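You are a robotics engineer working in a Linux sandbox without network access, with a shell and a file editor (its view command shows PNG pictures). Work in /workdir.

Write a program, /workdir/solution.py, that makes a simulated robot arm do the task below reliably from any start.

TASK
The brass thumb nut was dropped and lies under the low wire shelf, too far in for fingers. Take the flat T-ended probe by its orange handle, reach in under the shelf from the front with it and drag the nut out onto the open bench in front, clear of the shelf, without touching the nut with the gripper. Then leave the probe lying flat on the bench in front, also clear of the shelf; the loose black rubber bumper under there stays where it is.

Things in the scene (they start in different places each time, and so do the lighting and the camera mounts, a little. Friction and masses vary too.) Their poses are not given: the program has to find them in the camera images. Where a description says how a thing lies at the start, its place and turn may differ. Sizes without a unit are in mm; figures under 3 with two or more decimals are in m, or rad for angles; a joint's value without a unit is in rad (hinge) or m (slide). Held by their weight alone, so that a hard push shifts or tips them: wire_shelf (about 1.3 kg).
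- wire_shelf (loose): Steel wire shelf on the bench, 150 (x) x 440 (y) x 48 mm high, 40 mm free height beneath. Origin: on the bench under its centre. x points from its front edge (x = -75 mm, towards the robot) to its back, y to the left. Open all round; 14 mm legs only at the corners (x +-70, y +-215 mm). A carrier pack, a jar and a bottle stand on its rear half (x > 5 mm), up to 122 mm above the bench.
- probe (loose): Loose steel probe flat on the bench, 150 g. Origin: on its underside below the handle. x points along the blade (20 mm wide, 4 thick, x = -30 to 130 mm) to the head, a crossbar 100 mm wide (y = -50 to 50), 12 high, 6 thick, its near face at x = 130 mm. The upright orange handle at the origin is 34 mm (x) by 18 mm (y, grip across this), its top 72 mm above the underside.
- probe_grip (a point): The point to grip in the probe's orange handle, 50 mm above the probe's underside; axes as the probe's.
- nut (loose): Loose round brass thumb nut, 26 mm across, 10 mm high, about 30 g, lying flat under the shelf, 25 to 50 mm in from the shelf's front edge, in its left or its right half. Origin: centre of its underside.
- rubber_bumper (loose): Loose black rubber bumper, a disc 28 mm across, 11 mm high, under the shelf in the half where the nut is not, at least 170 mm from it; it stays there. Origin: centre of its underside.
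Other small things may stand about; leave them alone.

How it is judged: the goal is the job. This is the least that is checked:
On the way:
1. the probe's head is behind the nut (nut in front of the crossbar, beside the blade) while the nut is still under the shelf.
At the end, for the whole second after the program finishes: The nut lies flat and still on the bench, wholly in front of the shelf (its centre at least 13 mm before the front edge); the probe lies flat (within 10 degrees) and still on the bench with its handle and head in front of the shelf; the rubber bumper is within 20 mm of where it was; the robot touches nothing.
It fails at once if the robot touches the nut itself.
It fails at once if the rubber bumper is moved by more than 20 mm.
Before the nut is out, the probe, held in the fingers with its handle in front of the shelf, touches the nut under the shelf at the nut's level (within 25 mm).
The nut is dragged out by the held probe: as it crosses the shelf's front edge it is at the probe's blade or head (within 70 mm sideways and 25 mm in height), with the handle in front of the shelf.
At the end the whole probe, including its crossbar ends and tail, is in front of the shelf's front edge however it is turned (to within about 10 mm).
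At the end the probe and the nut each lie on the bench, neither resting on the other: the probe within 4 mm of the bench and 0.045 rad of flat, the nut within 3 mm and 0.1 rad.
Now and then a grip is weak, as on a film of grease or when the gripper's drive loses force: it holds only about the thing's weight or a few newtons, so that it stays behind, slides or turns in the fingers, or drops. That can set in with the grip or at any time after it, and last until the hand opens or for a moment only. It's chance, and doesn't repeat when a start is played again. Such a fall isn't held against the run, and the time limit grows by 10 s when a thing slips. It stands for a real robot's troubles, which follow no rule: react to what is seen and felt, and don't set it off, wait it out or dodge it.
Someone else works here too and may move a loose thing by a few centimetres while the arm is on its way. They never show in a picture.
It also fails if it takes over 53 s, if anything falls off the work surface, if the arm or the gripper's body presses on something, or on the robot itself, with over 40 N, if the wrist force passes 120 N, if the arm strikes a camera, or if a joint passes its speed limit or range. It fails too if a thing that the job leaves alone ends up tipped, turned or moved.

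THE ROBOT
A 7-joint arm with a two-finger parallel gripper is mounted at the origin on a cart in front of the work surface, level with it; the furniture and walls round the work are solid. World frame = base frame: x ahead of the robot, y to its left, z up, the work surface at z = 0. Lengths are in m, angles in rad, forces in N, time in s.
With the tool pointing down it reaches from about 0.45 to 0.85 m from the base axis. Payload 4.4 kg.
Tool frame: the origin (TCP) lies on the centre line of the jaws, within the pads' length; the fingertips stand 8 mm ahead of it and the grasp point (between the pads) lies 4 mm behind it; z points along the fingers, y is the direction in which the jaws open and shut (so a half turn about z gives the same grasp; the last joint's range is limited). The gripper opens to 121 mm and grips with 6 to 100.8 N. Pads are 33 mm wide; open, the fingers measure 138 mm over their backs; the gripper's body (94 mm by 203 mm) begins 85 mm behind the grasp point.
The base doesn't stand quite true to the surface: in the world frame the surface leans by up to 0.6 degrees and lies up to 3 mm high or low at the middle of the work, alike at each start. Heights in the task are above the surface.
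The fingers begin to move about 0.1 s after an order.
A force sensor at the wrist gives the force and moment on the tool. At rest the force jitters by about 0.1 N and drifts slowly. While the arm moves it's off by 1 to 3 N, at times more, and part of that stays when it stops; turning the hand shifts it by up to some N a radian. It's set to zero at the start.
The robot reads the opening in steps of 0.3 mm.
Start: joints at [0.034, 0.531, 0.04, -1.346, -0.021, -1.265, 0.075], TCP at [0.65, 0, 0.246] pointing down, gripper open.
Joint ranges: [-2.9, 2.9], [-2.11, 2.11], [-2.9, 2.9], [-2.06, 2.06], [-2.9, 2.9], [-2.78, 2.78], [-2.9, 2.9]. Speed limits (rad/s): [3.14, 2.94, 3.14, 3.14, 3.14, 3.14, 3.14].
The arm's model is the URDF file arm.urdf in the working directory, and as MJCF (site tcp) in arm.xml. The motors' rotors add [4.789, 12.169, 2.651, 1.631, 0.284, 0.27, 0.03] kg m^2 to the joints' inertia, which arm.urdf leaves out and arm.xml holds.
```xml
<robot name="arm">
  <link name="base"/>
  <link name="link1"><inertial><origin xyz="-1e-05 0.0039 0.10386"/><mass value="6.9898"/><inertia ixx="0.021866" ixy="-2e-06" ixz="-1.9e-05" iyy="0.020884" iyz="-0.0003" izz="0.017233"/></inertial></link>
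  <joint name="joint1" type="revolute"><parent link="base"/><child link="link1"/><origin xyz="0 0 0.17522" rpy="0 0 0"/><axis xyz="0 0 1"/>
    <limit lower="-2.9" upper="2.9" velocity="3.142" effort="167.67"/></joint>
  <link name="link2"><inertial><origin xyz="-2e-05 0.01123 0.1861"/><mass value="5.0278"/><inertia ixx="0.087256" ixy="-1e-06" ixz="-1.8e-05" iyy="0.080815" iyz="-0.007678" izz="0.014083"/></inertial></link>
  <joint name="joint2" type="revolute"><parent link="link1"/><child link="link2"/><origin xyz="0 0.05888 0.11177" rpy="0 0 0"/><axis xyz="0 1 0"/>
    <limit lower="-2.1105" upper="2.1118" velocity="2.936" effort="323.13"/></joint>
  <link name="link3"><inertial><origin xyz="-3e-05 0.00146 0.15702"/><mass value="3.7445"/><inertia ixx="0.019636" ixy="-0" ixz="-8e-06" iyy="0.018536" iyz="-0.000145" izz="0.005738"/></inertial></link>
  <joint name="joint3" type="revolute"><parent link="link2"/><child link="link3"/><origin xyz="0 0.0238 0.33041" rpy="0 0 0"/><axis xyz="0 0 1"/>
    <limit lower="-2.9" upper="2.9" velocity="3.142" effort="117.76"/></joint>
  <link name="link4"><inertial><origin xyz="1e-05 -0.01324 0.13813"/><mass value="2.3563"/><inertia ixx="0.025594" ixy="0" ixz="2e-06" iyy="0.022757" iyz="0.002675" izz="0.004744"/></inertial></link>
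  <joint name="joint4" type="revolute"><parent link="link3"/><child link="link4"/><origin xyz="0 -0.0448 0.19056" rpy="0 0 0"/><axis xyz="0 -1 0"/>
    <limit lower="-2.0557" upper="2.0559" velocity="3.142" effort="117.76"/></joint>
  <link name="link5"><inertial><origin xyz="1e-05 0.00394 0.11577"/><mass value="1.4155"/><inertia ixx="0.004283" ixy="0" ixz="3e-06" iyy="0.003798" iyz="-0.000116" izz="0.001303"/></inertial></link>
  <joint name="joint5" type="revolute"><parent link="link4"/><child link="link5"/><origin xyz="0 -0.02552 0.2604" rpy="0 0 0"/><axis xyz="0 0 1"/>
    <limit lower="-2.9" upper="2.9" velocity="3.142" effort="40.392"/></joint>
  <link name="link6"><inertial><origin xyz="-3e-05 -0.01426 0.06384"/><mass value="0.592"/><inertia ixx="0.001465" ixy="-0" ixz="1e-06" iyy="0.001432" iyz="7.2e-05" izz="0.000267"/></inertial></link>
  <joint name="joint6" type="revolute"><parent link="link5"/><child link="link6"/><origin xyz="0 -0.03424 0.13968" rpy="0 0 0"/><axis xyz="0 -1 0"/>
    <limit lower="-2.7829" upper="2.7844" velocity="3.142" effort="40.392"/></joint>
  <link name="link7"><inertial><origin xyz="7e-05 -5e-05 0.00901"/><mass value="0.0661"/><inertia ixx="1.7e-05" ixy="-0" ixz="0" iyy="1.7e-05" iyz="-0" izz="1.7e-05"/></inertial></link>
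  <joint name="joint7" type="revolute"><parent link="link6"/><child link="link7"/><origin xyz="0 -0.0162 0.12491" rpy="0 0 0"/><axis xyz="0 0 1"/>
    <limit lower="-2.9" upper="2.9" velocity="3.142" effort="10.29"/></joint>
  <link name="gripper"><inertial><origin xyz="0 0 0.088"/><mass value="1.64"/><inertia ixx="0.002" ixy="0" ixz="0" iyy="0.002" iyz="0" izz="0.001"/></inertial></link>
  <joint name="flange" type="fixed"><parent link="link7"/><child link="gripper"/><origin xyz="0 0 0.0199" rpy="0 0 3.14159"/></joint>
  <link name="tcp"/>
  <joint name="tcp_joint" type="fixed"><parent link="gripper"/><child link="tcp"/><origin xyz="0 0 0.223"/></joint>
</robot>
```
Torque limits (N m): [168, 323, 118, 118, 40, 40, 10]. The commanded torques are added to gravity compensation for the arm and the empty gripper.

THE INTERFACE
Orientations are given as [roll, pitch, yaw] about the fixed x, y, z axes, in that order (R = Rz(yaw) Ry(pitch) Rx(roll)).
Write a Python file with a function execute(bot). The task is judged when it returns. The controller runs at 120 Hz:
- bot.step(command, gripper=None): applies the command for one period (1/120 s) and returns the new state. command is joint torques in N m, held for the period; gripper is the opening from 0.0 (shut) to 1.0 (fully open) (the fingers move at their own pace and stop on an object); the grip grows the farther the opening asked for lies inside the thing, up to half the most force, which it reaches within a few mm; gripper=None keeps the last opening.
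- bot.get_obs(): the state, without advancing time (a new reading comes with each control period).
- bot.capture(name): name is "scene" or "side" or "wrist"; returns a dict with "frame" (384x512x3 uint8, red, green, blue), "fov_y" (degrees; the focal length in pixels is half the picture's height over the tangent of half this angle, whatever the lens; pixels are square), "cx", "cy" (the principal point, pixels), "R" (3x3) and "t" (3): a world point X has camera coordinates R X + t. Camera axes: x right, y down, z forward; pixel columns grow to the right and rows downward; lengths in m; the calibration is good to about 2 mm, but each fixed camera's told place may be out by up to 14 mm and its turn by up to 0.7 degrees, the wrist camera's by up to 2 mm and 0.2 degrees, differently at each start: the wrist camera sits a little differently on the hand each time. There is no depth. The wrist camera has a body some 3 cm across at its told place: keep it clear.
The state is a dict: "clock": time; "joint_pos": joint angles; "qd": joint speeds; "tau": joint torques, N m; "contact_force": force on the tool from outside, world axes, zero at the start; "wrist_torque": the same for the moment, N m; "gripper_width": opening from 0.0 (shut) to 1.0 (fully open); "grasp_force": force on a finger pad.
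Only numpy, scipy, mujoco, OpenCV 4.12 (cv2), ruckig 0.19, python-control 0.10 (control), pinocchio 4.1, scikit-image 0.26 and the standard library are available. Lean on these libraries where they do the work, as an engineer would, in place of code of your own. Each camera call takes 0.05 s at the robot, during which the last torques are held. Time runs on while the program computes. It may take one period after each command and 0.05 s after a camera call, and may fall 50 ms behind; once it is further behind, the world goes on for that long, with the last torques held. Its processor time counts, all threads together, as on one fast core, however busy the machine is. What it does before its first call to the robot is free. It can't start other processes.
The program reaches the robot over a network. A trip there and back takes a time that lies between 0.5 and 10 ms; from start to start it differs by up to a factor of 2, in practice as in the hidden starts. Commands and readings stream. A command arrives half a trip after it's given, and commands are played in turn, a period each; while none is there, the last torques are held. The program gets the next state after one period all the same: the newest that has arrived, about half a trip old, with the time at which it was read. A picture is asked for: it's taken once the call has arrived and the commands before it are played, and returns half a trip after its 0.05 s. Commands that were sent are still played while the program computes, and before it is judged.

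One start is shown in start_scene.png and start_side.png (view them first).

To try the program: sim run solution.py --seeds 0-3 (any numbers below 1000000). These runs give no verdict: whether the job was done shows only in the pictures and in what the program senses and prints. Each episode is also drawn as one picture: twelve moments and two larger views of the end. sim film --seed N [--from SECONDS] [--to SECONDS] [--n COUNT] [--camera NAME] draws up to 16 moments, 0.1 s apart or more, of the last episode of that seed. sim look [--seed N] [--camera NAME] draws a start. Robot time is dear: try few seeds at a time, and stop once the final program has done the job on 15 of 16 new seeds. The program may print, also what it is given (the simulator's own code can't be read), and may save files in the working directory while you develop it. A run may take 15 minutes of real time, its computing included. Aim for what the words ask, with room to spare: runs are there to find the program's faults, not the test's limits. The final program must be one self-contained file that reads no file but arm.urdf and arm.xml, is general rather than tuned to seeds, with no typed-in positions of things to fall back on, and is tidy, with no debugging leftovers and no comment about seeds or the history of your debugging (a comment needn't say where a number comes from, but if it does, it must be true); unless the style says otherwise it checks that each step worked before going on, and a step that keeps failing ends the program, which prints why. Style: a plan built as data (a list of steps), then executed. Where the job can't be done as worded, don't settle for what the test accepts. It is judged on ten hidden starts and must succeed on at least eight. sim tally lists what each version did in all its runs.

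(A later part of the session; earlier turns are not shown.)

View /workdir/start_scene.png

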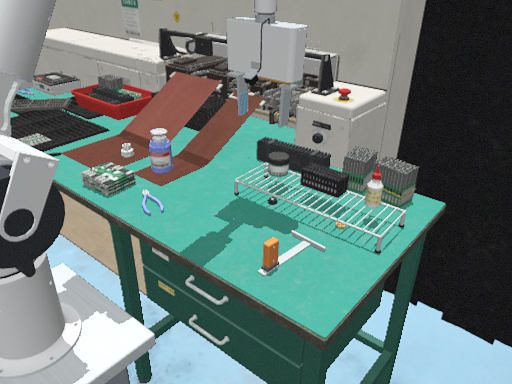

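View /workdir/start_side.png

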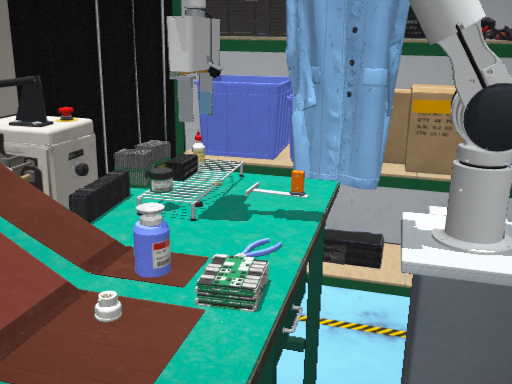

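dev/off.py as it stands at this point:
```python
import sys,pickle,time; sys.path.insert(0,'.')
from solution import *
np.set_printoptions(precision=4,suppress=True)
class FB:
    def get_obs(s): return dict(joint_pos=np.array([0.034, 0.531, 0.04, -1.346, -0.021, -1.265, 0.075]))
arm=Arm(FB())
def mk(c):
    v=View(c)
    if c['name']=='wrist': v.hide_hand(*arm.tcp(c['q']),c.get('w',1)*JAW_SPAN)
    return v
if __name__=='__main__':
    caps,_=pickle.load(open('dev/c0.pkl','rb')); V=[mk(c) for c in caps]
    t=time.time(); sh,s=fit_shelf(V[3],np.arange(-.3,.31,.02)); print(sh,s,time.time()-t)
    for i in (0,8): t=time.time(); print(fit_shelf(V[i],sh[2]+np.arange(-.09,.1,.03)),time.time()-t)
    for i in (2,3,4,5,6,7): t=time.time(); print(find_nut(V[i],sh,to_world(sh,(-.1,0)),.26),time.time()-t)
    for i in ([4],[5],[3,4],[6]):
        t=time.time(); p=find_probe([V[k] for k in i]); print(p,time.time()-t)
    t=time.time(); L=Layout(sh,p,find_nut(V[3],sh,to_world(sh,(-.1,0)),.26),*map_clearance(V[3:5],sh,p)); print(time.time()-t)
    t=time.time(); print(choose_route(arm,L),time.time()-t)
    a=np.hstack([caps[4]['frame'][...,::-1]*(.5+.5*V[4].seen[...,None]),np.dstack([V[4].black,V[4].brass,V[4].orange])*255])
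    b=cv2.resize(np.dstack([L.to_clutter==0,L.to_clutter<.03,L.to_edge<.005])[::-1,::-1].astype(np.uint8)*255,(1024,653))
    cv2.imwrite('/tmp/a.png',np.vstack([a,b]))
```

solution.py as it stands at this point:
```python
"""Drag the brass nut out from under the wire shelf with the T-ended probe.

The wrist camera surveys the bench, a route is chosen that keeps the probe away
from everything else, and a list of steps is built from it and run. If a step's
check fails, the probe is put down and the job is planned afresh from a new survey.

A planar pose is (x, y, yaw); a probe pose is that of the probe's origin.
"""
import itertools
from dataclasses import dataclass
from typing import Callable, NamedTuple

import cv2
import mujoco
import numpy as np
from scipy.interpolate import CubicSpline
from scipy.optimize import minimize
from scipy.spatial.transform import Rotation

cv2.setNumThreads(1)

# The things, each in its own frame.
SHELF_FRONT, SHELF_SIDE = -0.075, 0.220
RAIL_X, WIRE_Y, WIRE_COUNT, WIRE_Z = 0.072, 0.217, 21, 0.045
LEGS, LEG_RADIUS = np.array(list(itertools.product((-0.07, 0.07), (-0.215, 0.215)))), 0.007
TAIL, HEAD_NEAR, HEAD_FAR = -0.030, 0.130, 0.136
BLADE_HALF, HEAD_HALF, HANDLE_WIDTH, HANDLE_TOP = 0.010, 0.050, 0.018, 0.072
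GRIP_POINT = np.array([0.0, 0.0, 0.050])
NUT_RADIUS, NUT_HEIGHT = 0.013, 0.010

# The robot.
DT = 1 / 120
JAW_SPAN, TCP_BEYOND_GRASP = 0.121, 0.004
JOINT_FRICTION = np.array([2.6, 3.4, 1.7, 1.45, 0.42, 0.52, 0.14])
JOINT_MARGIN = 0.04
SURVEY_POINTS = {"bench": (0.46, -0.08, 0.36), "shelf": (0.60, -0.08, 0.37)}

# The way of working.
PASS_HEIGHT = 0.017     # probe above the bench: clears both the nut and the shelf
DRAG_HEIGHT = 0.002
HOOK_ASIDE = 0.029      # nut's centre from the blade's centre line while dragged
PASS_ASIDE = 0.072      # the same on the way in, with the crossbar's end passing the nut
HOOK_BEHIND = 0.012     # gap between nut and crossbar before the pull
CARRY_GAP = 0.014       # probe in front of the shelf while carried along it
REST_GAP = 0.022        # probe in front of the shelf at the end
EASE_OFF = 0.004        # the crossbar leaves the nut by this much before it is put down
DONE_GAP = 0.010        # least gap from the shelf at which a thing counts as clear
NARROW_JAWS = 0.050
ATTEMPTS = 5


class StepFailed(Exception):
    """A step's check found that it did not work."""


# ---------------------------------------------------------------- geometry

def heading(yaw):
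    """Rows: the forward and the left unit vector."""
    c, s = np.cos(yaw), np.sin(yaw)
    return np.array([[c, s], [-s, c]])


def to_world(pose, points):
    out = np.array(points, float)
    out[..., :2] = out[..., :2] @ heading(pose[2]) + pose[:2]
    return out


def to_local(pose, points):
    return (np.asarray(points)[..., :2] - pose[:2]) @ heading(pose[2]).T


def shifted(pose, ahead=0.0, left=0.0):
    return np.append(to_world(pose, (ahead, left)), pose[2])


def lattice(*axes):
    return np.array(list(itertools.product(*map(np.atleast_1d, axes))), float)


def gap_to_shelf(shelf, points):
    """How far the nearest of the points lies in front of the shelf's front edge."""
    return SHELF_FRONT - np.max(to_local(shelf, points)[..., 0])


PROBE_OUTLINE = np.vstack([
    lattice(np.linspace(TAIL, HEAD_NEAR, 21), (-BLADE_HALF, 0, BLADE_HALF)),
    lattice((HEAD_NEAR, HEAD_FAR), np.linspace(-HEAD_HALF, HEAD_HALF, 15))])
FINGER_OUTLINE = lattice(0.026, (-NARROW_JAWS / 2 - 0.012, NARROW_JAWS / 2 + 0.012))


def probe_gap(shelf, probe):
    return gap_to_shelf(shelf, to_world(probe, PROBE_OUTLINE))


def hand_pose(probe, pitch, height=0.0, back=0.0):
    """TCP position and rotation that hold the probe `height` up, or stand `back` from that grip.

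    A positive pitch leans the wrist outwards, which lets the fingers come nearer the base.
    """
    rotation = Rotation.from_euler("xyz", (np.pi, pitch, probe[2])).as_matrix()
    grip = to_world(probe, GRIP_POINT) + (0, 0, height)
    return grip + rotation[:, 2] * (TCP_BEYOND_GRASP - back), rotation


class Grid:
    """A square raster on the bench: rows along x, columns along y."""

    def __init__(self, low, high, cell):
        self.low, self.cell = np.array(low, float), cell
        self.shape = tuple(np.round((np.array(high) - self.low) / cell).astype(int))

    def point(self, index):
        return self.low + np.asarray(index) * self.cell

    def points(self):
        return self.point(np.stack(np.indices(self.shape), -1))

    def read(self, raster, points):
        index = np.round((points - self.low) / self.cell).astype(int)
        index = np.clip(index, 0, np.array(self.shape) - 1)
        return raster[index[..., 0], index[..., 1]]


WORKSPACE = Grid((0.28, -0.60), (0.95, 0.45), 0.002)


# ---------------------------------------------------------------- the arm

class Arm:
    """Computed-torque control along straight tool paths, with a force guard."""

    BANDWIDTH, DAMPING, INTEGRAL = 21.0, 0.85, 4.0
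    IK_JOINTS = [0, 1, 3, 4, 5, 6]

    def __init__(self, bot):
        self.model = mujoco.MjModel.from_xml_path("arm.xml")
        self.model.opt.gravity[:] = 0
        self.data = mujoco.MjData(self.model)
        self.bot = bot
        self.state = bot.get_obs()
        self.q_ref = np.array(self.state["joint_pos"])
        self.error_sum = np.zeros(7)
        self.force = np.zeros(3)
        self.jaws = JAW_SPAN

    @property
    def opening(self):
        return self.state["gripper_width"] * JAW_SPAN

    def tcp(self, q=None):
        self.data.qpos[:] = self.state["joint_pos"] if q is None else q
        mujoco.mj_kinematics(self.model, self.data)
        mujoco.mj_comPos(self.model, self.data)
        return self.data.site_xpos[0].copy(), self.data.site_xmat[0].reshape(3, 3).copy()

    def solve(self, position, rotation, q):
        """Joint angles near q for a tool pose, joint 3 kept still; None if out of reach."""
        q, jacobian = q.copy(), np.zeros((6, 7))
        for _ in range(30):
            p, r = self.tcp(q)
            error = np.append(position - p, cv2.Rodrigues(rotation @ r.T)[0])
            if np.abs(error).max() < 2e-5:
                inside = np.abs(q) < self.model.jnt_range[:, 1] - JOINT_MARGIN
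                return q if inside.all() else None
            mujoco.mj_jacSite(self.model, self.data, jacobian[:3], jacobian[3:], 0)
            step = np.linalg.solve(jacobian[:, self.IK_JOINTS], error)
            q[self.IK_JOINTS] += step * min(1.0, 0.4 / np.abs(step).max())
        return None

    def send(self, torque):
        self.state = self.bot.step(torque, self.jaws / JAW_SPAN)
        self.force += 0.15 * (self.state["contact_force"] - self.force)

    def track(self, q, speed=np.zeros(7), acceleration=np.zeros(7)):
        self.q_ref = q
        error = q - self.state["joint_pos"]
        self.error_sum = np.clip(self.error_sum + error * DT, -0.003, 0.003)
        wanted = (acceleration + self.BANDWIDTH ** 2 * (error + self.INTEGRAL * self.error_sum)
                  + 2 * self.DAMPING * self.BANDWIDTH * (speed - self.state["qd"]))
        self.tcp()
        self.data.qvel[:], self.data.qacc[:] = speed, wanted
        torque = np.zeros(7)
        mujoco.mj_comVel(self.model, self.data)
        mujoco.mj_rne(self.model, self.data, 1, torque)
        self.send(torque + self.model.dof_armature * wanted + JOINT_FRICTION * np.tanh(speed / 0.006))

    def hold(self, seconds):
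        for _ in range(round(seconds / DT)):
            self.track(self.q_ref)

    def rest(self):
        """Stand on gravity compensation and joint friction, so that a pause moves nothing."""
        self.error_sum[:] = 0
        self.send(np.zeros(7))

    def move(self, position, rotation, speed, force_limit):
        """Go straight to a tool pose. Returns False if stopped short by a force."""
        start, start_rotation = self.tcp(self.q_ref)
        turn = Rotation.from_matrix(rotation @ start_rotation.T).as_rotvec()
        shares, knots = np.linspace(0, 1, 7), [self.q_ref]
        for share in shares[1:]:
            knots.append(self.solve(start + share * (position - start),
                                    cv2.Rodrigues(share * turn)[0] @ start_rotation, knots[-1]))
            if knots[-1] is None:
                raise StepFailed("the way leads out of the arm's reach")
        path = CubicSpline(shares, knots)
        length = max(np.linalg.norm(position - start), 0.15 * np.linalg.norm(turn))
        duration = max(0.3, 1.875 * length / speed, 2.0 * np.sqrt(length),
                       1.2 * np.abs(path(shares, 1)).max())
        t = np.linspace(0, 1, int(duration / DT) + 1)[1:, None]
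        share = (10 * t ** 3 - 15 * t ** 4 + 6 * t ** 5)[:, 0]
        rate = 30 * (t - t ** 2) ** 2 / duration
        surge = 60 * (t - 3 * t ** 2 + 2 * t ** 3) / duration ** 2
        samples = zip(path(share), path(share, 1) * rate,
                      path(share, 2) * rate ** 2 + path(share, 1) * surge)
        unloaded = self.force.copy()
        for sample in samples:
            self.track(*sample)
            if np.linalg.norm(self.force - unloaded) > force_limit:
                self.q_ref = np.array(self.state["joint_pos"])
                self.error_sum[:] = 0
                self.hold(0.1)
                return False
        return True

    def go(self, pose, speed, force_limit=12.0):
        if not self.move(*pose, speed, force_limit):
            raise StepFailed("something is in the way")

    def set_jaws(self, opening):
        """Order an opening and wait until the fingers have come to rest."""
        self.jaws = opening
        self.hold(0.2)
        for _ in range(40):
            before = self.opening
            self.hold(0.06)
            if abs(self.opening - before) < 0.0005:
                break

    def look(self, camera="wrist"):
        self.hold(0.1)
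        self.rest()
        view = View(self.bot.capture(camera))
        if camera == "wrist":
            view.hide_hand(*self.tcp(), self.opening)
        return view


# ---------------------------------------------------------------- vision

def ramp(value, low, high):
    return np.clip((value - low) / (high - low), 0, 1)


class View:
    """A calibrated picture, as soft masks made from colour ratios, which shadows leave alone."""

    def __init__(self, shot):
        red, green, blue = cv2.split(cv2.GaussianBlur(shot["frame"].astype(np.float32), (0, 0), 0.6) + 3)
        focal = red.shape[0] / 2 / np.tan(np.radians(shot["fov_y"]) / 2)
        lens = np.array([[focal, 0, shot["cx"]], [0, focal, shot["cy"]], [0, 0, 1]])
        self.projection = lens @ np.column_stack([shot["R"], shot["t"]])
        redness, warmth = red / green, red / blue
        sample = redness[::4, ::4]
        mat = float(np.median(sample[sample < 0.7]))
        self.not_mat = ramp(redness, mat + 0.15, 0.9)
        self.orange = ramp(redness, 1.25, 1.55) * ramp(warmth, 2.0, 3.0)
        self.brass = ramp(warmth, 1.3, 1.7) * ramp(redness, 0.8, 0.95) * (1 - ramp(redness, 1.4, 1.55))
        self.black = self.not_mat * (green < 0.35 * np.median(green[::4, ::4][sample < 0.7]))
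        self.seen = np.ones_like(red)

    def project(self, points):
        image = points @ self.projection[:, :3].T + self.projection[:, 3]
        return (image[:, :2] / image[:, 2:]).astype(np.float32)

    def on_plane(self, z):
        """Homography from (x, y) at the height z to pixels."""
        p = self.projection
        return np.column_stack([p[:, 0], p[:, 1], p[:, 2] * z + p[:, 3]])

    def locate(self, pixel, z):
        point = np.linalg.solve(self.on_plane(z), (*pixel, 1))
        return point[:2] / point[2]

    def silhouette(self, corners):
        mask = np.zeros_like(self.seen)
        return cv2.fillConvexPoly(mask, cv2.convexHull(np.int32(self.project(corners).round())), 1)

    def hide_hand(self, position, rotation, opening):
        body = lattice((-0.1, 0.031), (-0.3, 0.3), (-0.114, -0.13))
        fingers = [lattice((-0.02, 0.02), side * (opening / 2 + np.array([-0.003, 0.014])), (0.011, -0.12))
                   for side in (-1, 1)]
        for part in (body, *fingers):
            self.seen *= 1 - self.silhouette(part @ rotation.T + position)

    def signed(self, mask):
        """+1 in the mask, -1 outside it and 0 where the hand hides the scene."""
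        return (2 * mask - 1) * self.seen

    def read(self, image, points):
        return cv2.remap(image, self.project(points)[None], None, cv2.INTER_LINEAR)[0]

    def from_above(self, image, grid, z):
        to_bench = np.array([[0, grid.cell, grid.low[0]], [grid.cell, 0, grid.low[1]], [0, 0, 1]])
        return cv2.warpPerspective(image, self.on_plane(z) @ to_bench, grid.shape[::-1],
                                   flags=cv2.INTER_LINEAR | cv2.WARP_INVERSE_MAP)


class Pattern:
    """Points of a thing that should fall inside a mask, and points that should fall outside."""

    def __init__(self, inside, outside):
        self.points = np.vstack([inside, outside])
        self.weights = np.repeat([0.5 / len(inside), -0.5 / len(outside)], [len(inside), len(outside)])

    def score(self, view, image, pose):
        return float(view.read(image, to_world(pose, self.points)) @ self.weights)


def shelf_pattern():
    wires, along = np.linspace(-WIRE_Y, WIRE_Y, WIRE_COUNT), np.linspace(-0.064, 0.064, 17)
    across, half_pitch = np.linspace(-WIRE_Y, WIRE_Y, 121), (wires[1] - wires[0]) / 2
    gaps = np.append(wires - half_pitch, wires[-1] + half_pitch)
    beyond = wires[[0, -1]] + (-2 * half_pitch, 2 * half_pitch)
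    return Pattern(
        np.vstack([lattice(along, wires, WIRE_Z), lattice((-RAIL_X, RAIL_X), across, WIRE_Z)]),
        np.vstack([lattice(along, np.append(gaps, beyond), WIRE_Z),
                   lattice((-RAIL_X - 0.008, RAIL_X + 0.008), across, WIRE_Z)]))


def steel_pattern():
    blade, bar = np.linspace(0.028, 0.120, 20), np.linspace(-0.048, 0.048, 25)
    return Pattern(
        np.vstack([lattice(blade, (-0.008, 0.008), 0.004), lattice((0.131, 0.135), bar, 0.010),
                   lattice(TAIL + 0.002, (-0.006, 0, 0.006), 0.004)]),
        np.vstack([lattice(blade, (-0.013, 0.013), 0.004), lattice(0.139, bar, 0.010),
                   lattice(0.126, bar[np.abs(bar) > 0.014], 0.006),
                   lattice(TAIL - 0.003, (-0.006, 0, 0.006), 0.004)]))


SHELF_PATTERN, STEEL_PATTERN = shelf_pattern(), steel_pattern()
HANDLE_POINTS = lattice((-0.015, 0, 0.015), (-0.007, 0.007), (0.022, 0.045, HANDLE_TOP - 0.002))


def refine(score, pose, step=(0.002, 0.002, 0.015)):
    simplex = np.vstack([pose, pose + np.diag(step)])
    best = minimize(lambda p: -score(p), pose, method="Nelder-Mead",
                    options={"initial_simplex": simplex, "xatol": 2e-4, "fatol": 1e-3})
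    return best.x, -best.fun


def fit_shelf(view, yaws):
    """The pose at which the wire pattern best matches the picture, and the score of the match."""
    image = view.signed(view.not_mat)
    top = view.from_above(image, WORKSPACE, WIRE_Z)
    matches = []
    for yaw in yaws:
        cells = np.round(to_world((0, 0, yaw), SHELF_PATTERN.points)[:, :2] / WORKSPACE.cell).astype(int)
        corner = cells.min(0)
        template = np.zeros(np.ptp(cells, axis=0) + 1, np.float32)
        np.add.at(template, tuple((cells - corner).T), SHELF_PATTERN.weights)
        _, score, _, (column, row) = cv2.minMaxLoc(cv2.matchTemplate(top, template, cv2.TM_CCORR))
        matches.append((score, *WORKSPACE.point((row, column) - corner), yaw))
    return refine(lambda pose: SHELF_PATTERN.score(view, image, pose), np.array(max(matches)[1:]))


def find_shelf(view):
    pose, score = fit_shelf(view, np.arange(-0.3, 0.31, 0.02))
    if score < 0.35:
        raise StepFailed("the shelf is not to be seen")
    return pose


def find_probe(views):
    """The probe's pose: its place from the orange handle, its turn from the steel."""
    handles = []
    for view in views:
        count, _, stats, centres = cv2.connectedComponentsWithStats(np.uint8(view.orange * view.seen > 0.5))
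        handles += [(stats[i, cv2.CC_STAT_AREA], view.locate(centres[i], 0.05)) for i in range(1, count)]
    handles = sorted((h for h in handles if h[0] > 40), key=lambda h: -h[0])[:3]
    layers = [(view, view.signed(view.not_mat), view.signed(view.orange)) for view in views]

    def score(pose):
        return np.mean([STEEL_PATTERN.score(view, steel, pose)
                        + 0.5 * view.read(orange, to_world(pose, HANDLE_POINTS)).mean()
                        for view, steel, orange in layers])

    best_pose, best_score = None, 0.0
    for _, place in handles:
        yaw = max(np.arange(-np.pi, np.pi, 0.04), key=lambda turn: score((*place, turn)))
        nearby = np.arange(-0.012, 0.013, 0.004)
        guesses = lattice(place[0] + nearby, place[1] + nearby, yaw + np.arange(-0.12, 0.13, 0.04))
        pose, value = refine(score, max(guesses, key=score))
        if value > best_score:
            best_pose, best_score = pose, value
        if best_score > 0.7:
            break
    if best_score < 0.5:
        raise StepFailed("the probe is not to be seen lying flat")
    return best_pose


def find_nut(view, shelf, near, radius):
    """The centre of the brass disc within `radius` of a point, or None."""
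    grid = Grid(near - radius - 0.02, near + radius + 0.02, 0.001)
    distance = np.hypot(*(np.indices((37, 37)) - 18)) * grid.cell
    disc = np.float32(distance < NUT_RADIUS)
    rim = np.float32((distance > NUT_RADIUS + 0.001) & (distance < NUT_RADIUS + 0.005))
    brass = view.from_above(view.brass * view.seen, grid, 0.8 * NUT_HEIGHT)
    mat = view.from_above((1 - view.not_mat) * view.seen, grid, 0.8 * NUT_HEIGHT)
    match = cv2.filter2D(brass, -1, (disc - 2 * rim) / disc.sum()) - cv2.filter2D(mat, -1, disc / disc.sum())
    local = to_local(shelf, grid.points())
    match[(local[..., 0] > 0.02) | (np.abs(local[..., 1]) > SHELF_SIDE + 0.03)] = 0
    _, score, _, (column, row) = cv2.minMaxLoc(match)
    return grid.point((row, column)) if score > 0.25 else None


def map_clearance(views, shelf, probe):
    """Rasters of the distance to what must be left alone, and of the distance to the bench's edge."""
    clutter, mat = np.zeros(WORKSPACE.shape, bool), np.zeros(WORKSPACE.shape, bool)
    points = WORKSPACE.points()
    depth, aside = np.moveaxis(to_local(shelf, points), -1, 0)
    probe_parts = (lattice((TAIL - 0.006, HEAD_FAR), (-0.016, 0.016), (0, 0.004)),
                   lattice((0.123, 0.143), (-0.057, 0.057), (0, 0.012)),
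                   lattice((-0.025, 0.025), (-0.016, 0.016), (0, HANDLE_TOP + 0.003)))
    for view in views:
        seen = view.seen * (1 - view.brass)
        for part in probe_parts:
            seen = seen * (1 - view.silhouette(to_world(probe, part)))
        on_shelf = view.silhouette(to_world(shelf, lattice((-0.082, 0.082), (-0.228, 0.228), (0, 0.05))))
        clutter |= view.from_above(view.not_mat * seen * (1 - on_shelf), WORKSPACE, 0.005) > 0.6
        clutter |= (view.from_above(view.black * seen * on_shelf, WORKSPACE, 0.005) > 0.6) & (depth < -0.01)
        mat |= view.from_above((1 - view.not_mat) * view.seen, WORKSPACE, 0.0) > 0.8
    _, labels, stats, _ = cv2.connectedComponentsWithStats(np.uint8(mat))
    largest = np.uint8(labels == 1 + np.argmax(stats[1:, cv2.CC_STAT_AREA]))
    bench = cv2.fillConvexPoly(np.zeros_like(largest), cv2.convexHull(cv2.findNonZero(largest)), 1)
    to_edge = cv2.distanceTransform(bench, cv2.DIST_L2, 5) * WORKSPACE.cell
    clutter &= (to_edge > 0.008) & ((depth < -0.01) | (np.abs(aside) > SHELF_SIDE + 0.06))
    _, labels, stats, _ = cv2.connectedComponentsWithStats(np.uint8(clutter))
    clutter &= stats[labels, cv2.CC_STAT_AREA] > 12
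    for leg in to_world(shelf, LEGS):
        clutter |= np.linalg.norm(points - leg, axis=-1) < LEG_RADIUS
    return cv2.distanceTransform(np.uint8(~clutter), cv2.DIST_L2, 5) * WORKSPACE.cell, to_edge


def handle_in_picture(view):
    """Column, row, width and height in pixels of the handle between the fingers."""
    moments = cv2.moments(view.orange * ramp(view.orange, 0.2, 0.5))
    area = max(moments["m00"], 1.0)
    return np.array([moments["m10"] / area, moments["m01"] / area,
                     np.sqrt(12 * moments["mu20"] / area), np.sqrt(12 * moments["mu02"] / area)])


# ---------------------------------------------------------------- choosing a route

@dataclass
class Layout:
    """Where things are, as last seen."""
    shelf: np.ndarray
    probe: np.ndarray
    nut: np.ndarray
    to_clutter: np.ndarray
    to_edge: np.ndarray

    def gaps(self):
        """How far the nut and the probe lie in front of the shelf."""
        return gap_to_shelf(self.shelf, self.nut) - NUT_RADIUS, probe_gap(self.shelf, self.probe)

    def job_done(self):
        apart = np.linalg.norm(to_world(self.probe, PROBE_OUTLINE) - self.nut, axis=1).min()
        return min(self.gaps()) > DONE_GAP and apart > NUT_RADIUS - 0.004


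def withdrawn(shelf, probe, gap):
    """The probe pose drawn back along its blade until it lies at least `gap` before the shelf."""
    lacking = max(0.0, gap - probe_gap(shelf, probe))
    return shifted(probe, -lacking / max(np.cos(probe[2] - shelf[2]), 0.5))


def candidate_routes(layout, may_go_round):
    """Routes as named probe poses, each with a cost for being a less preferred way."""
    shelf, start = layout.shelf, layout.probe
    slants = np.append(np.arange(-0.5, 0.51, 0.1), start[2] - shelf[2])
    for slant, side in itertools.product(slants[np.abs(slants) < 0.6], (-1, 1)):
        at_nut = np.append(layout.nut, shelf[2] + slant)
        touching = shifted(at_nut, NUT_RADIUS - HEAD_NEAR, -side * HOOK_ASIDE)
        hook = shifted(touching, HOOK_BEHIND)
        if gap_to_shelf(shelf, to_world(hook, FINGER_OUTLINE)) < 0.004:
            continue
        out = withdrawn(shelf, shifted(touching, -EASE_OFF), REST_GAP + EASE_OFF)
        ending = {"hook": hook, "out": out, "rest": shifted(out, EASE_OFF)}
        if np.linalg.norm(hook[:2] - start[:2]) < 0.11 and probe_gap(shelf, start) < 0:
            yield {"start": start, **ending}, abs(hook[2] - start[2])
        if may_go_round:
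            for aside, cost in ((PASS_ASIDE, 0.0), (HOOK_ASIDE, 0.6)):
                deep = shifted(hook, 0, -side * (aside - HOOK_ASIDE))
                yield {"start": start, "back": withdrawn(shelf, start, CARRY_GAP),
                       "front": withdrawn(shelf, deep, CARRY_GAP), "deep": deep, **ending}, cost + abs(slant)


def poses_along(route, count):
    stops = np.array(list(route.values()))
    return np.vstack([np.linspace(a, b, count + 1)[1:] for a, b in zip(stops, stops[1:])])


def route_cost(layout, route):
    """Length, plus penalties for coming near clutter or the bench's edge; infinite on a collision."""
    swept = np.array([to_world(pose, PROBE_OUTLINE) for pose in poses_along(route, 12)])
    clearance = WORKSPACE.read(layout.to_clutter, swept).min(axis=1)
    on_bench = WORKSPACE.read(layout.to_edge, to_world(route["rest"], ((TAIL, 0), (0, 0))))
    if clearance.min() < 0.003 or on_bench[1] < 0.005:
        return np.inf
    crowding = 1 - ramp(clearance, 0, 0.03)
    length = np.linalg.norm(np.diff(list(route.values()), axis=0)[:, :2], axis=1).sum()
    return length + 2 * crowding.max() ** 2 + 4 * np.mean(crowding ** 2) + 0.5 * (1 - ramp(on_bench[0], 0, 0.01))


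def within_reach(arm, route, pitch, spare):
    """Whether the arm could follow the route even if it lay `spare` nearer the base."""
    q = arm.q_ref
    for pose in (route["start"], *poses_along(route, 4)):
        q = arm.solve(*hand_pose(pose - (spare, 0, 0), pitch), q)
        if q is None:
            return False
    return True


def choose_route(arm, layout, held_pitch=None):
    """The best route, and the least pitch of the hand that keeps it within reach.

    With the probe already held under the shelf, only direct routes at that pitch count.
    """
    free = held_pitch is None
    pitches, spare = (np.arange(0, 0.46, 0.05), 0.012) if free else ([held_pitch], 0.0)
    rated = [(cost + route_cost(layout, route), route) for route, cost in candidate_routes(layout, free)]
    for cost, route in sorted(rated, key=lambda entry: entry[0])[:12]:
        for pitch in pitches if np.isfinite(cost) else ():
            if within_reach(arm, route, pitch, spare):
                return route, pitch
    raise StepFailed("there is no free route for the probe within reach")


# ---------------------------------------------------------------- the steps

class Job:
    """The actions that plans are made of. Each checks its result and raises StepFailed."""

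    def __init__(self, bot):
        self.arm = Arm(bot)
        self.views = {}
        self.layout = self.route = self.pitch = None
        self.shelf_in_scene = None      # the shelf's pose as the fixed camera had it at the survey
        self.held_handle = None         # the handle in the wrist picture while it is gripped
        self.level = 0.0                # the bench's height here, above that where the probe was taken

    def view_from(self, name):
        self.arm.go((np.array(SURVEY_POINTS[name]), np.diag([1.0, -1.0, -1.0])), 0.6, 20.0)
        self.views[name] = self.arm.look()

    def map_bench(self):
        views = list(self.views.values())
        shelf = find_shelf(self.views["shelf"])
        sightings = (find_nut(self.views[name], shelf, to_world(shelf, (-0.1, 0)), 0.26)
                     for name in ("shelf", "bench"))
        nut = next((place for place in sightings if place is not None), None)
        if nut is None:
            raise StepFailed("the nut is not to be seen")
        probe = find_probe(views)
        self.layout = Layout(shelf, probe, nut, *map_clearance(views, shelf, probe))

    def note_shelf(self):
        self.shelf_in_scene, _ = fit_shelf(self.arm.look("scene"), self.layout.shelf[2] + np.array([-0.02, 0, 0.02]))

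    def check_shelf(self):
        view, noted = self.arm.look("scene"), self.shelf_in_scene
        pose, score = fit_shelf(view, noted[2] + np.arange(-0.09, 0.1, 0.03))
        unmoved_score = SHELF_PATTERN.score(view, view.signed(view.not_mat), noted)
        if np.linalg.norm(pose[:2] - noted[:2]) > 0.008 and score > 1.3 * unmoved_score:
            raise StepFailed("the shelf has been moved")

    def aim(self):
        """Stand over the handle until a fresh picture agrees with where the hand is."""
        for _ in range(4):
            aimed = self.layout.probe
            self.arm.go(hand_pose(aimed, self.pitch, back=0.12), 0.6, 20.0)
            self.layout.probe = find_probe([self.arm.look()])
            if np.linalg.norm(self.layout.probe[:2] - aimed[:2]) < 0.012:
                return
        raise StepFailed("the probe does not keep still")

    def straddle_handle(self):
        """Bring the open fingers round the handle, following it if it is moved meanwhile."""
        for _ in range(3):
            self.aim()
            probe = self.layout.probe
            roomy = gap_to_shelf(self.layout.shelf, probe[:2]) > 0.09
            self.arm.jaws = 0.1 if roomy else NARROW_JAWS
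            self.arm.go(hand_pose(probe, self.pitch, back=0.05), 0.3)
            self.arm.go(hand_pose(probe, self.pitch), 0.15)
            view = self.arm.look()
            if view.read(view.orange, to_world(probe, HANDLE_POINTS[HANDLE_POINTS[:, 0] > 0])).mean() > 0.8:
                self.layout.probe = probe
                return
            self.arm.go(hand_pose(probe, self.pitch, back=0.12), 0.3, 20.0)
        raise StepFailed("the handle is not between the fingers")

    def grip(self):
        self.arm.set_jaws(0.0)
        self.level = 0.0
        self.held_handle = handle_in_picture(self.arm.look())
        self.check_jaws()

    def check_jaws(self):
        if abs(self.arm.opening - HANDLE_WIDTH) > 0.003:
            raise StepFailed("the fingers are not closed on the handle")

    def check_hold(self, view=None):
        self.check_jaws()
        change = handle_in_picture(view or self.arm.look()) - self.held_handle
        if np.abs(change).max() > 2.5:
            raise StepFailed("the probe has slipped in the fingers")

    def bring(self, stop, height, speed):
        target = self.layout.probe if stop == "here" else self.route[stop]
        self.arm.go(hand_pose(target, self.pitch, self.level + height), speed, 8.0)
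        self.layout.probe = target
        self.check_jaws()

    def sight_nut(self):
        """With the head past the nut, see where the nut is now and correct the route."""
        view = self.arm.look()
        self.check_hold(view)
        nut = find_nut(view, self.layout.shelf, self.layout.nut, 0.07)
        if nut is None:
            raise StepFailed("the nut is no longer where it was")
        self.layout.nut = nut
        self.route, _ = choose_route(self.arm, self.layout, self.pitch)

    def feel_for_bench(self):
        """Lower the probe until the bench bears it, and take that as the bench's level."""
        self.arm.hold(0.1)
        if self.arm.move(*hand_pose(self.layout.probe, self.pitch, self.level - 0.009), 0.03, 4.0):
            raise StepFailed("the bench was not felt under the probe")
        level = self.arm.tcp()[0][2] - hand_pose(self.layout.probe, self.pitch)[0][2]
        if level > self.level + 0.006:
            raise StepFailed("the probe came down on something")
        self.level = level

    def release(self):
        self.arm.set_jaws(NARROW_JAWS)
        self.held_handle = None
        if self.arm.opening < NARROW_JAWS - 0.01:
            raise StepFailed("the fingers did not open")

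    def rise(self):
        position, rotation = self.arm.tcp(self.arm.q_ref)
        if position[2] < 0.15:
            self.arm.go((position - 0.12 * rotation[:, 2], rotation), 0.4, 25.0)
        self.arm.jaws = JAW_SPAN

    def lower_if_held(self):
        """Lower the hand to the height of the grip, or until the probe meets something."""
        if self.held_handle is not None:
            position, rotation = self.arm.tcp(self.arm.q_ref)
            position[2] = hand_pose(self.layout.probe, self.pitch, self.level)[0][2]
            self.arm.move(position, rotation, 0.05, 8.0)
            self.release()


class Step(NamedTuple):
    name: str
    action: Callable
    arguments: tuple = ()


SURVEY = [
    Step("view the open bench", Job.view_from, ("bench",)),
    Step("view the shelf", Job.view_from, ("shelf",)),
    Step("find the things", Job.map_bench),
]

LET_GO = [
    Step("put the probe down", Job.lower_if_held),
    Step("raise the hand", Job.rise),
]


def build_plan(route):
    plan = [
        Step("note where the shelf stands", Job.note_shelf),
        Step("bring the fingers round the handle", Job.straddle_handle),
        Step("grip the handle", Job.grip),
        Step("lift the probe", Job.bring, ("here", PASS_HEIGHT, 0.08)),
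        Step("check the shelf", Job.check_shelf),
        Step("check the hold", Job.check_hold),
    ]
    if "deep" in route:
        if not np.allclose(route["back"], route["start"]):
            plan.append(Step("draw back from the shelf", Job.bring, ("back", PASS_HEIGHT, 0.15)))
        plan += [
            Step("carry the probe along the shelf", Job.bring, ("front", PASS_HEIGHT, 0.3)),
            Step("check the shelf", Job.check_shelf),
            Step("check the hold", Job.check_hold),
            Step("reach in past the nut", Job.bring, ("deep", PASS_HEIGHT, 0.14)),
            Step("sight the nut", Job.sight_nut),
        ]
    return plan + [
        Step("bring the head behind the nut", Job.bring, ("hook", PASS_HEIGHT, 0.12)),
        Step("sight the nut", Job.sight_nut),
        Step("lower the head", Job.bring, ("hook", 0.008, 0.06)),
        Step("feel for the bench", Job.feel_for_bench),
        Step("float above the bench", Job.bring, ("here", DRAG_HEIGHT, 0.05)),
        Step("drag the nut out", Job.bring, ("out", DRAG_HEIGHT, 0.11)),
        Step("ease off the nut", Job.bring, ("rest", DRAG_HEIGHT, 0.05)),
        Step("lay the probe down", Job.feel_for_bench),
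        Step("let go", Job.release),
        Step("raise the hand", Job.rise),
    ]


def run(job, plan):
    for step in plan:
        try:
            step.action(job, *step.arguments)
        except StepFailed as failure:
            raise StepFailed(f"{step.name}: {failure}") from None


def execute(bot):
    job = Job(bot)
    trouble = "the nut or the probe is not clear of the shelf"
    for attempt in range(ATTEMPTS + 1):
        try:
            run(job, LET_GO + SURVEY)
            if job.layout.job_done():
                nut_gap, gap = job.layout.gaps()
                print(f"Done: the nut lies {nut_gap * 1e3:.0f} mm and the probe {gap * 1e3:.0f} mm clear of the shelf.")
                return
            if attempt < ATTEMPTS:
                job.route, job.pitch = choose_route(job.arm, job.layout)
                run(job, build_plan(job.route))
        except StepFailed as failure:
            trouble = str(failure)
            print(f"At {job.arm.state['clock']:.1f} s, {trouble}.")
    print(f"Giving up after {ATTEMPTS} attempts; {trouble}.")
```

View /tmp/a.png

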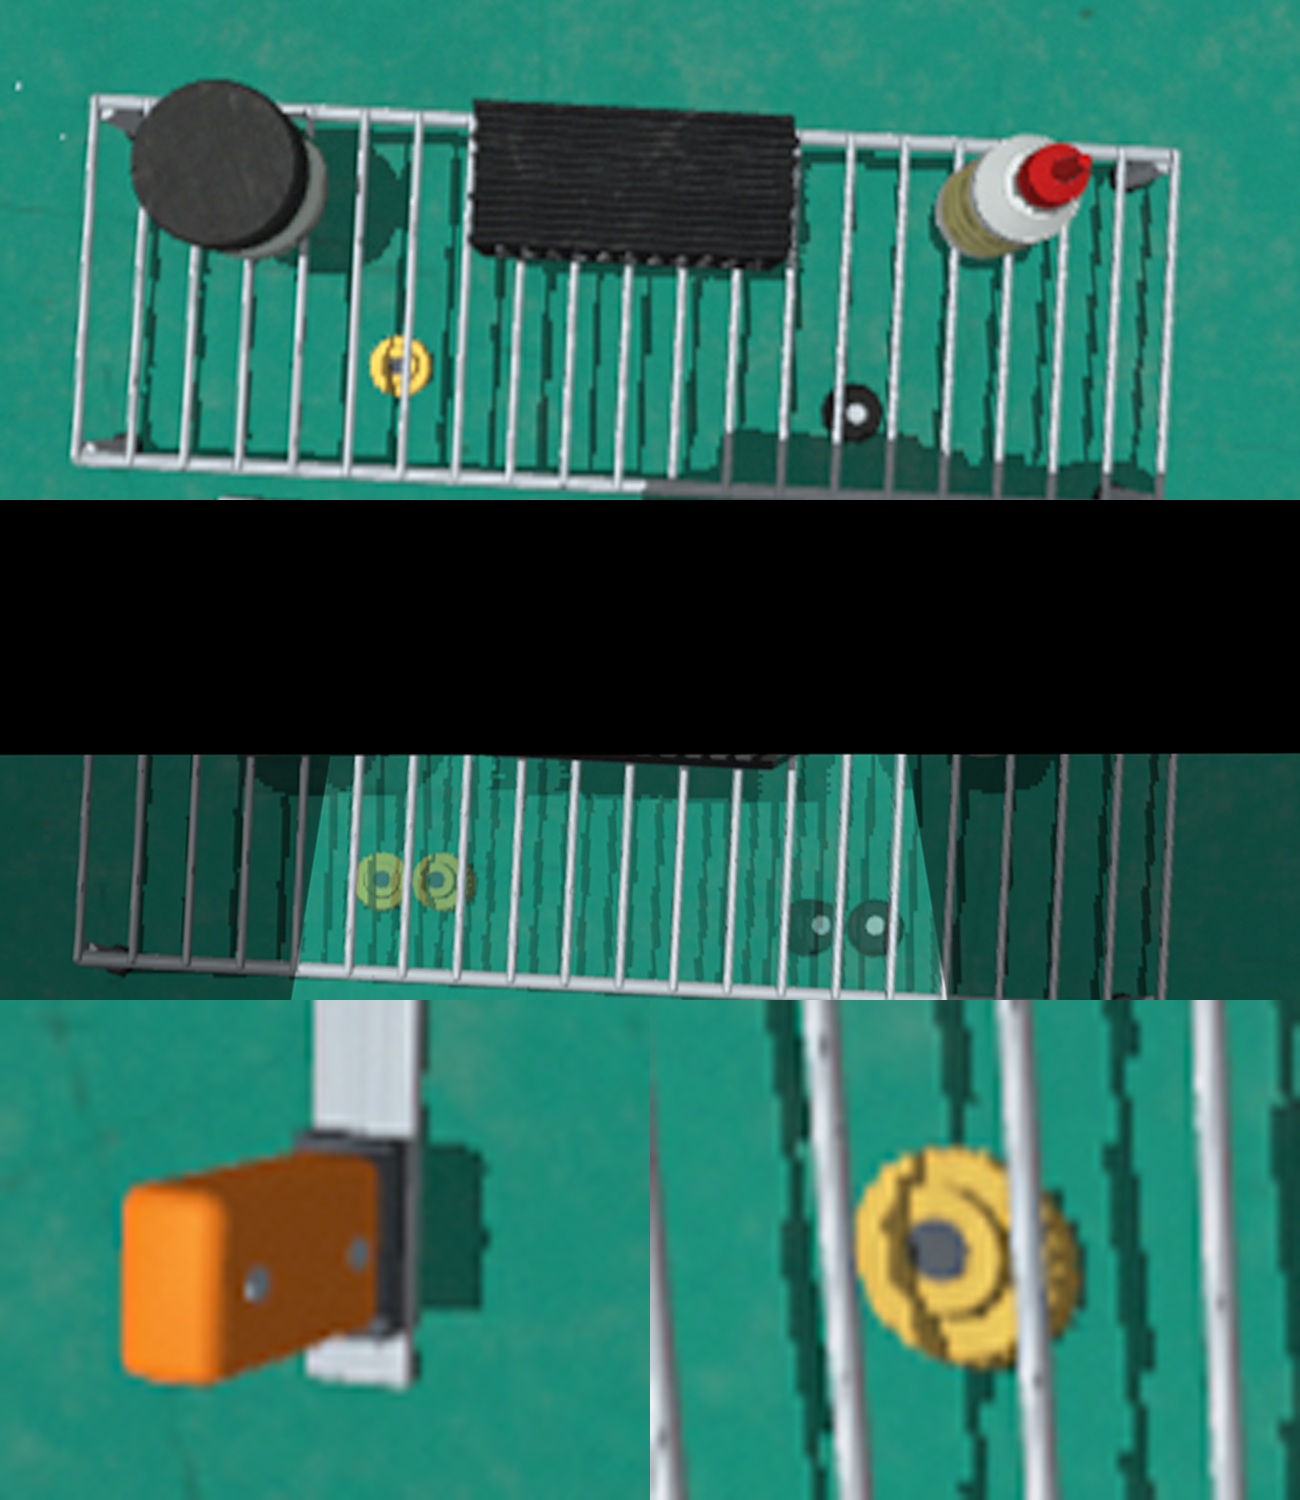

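```bash
cd /workdir && python - <<'E'
s=open('solution.py').read()
def rep(a,b):
    global s
    assert s.count(a)==1,a
    s=s.replace(a,b)
rep('''            self.layout.probe = find_probe([self.arm.look()])
''','''            self.layout.probe = find_probe([self.arm.look()])
            self.plan_route()
''')
rep('''    def note_shelf(self):''','''    def plan_route(self):
        self.route, self.pitch = choose_route(self.arm, self.layout)

    def note_shelf(self):''')
rep('''                self.layout.probe = probe
                return''','''                return''')
rep('''def build_plan(route):
    plan = [
        Step("note where the shelf stands", Job.note_shelf),
        Step("bring the fingers round the handle", Job.straddle_handle),
        Step("grip the handle", Job.grip),
        Step("lift the probe", Job.bring, ("here", PASS_HEIGHT, 0.08)),
        Step("check the shelf", Job.check_shelf),
        Step("check the hold", Job.check_hold),
    ]
''','''TAKE_PROBE = [
    Step("note where the shelf stands", Job.note_shelf),
    Step("choose a route", Job.plan_route),
    Step("bring the fingers round the handle", Job.straddle_handle),
    Step("grip the handle", Job.grip),
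    Step("lift the probe", Job.bring, ("here", PASS_HEIGHT, 0.08)),
    Step("check the shelf", Job.check_shelf),
    Step("check the hold", Job.check_hold),
]


def fetch_nut(route):
    """The steps that take the held probe along a route."""
    plan = []
''')
rep(''']


TAKE''',''']

TAKE''')
rep('''                job.route, job.pitch = choose_route(job.arm, job.layout)
                run(job, build_plan(job.route))''','''                run(job, TAKE_PROBE)
                run(job, fetch_nut(job.route))''')
open('solution.py','w').write(s)
E
sed -i 's/(\[4\],\[5\],\[3,4\],\[6\])/([4],[5],[3,4])/' dev/off.py; python dev/off.py
```

View /tmp/a.png

```text
[ 0.6983 -0.0805 -0.0523] 0.8710995903052027 0.16109609603881836
(array([ 0.7023, -0.0846, -0.0665]), np.float64(0.4580648273679317)) 0.04123353958129883
(array([ 0.7025, -0.0846, -0.0664]), np.float64(0.4509684994665259)) 0.043787479400634766
[0.6754 0.0177] 0.06480836868286133
[0.6744 0.0167] 0.05064725875854492
[0.6734 0.0157] 0.05222368240356445
[0.6734 0.0177] 0.05054759979248047
[0.6744 0.0167] 0.05094456672668457
[0.6734 0.0147] 0.05400872230529785
[ 0.4767  0.0587 -0.1053] 0.04283261299133301
[ 0.4769  0.0609 -0.1135] 0.04294085502624512
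[ 0.4773  0.0611 -0.1237] 0.07901716232299805
0.10659289360046387
({'start': array([ 0.4773,  0.0611, -0.1237]), 'back': array([ 0.4771,  0.0611, -0.1237]), 'front': array([ 0.4748, -0.0449, -0.0523]), 'deep': array([ 0.5658, -0.0497, -0.0523]), 'hook': array([ 0.568 , -0.0067, -0.0523]), 'out': array([ 0.4651, -0.0013, -0.0523]), 'rest': array([ 0.4691, -0.0015, -0.0523])}, np.float64(0.15000000000000002)) 0.06816434860229492
[ WARN:0@1.416] global loadsave.cpp:1063 imwrite_ Unsupported depth image for selected encoder is fallbacked to CV_8U.
```

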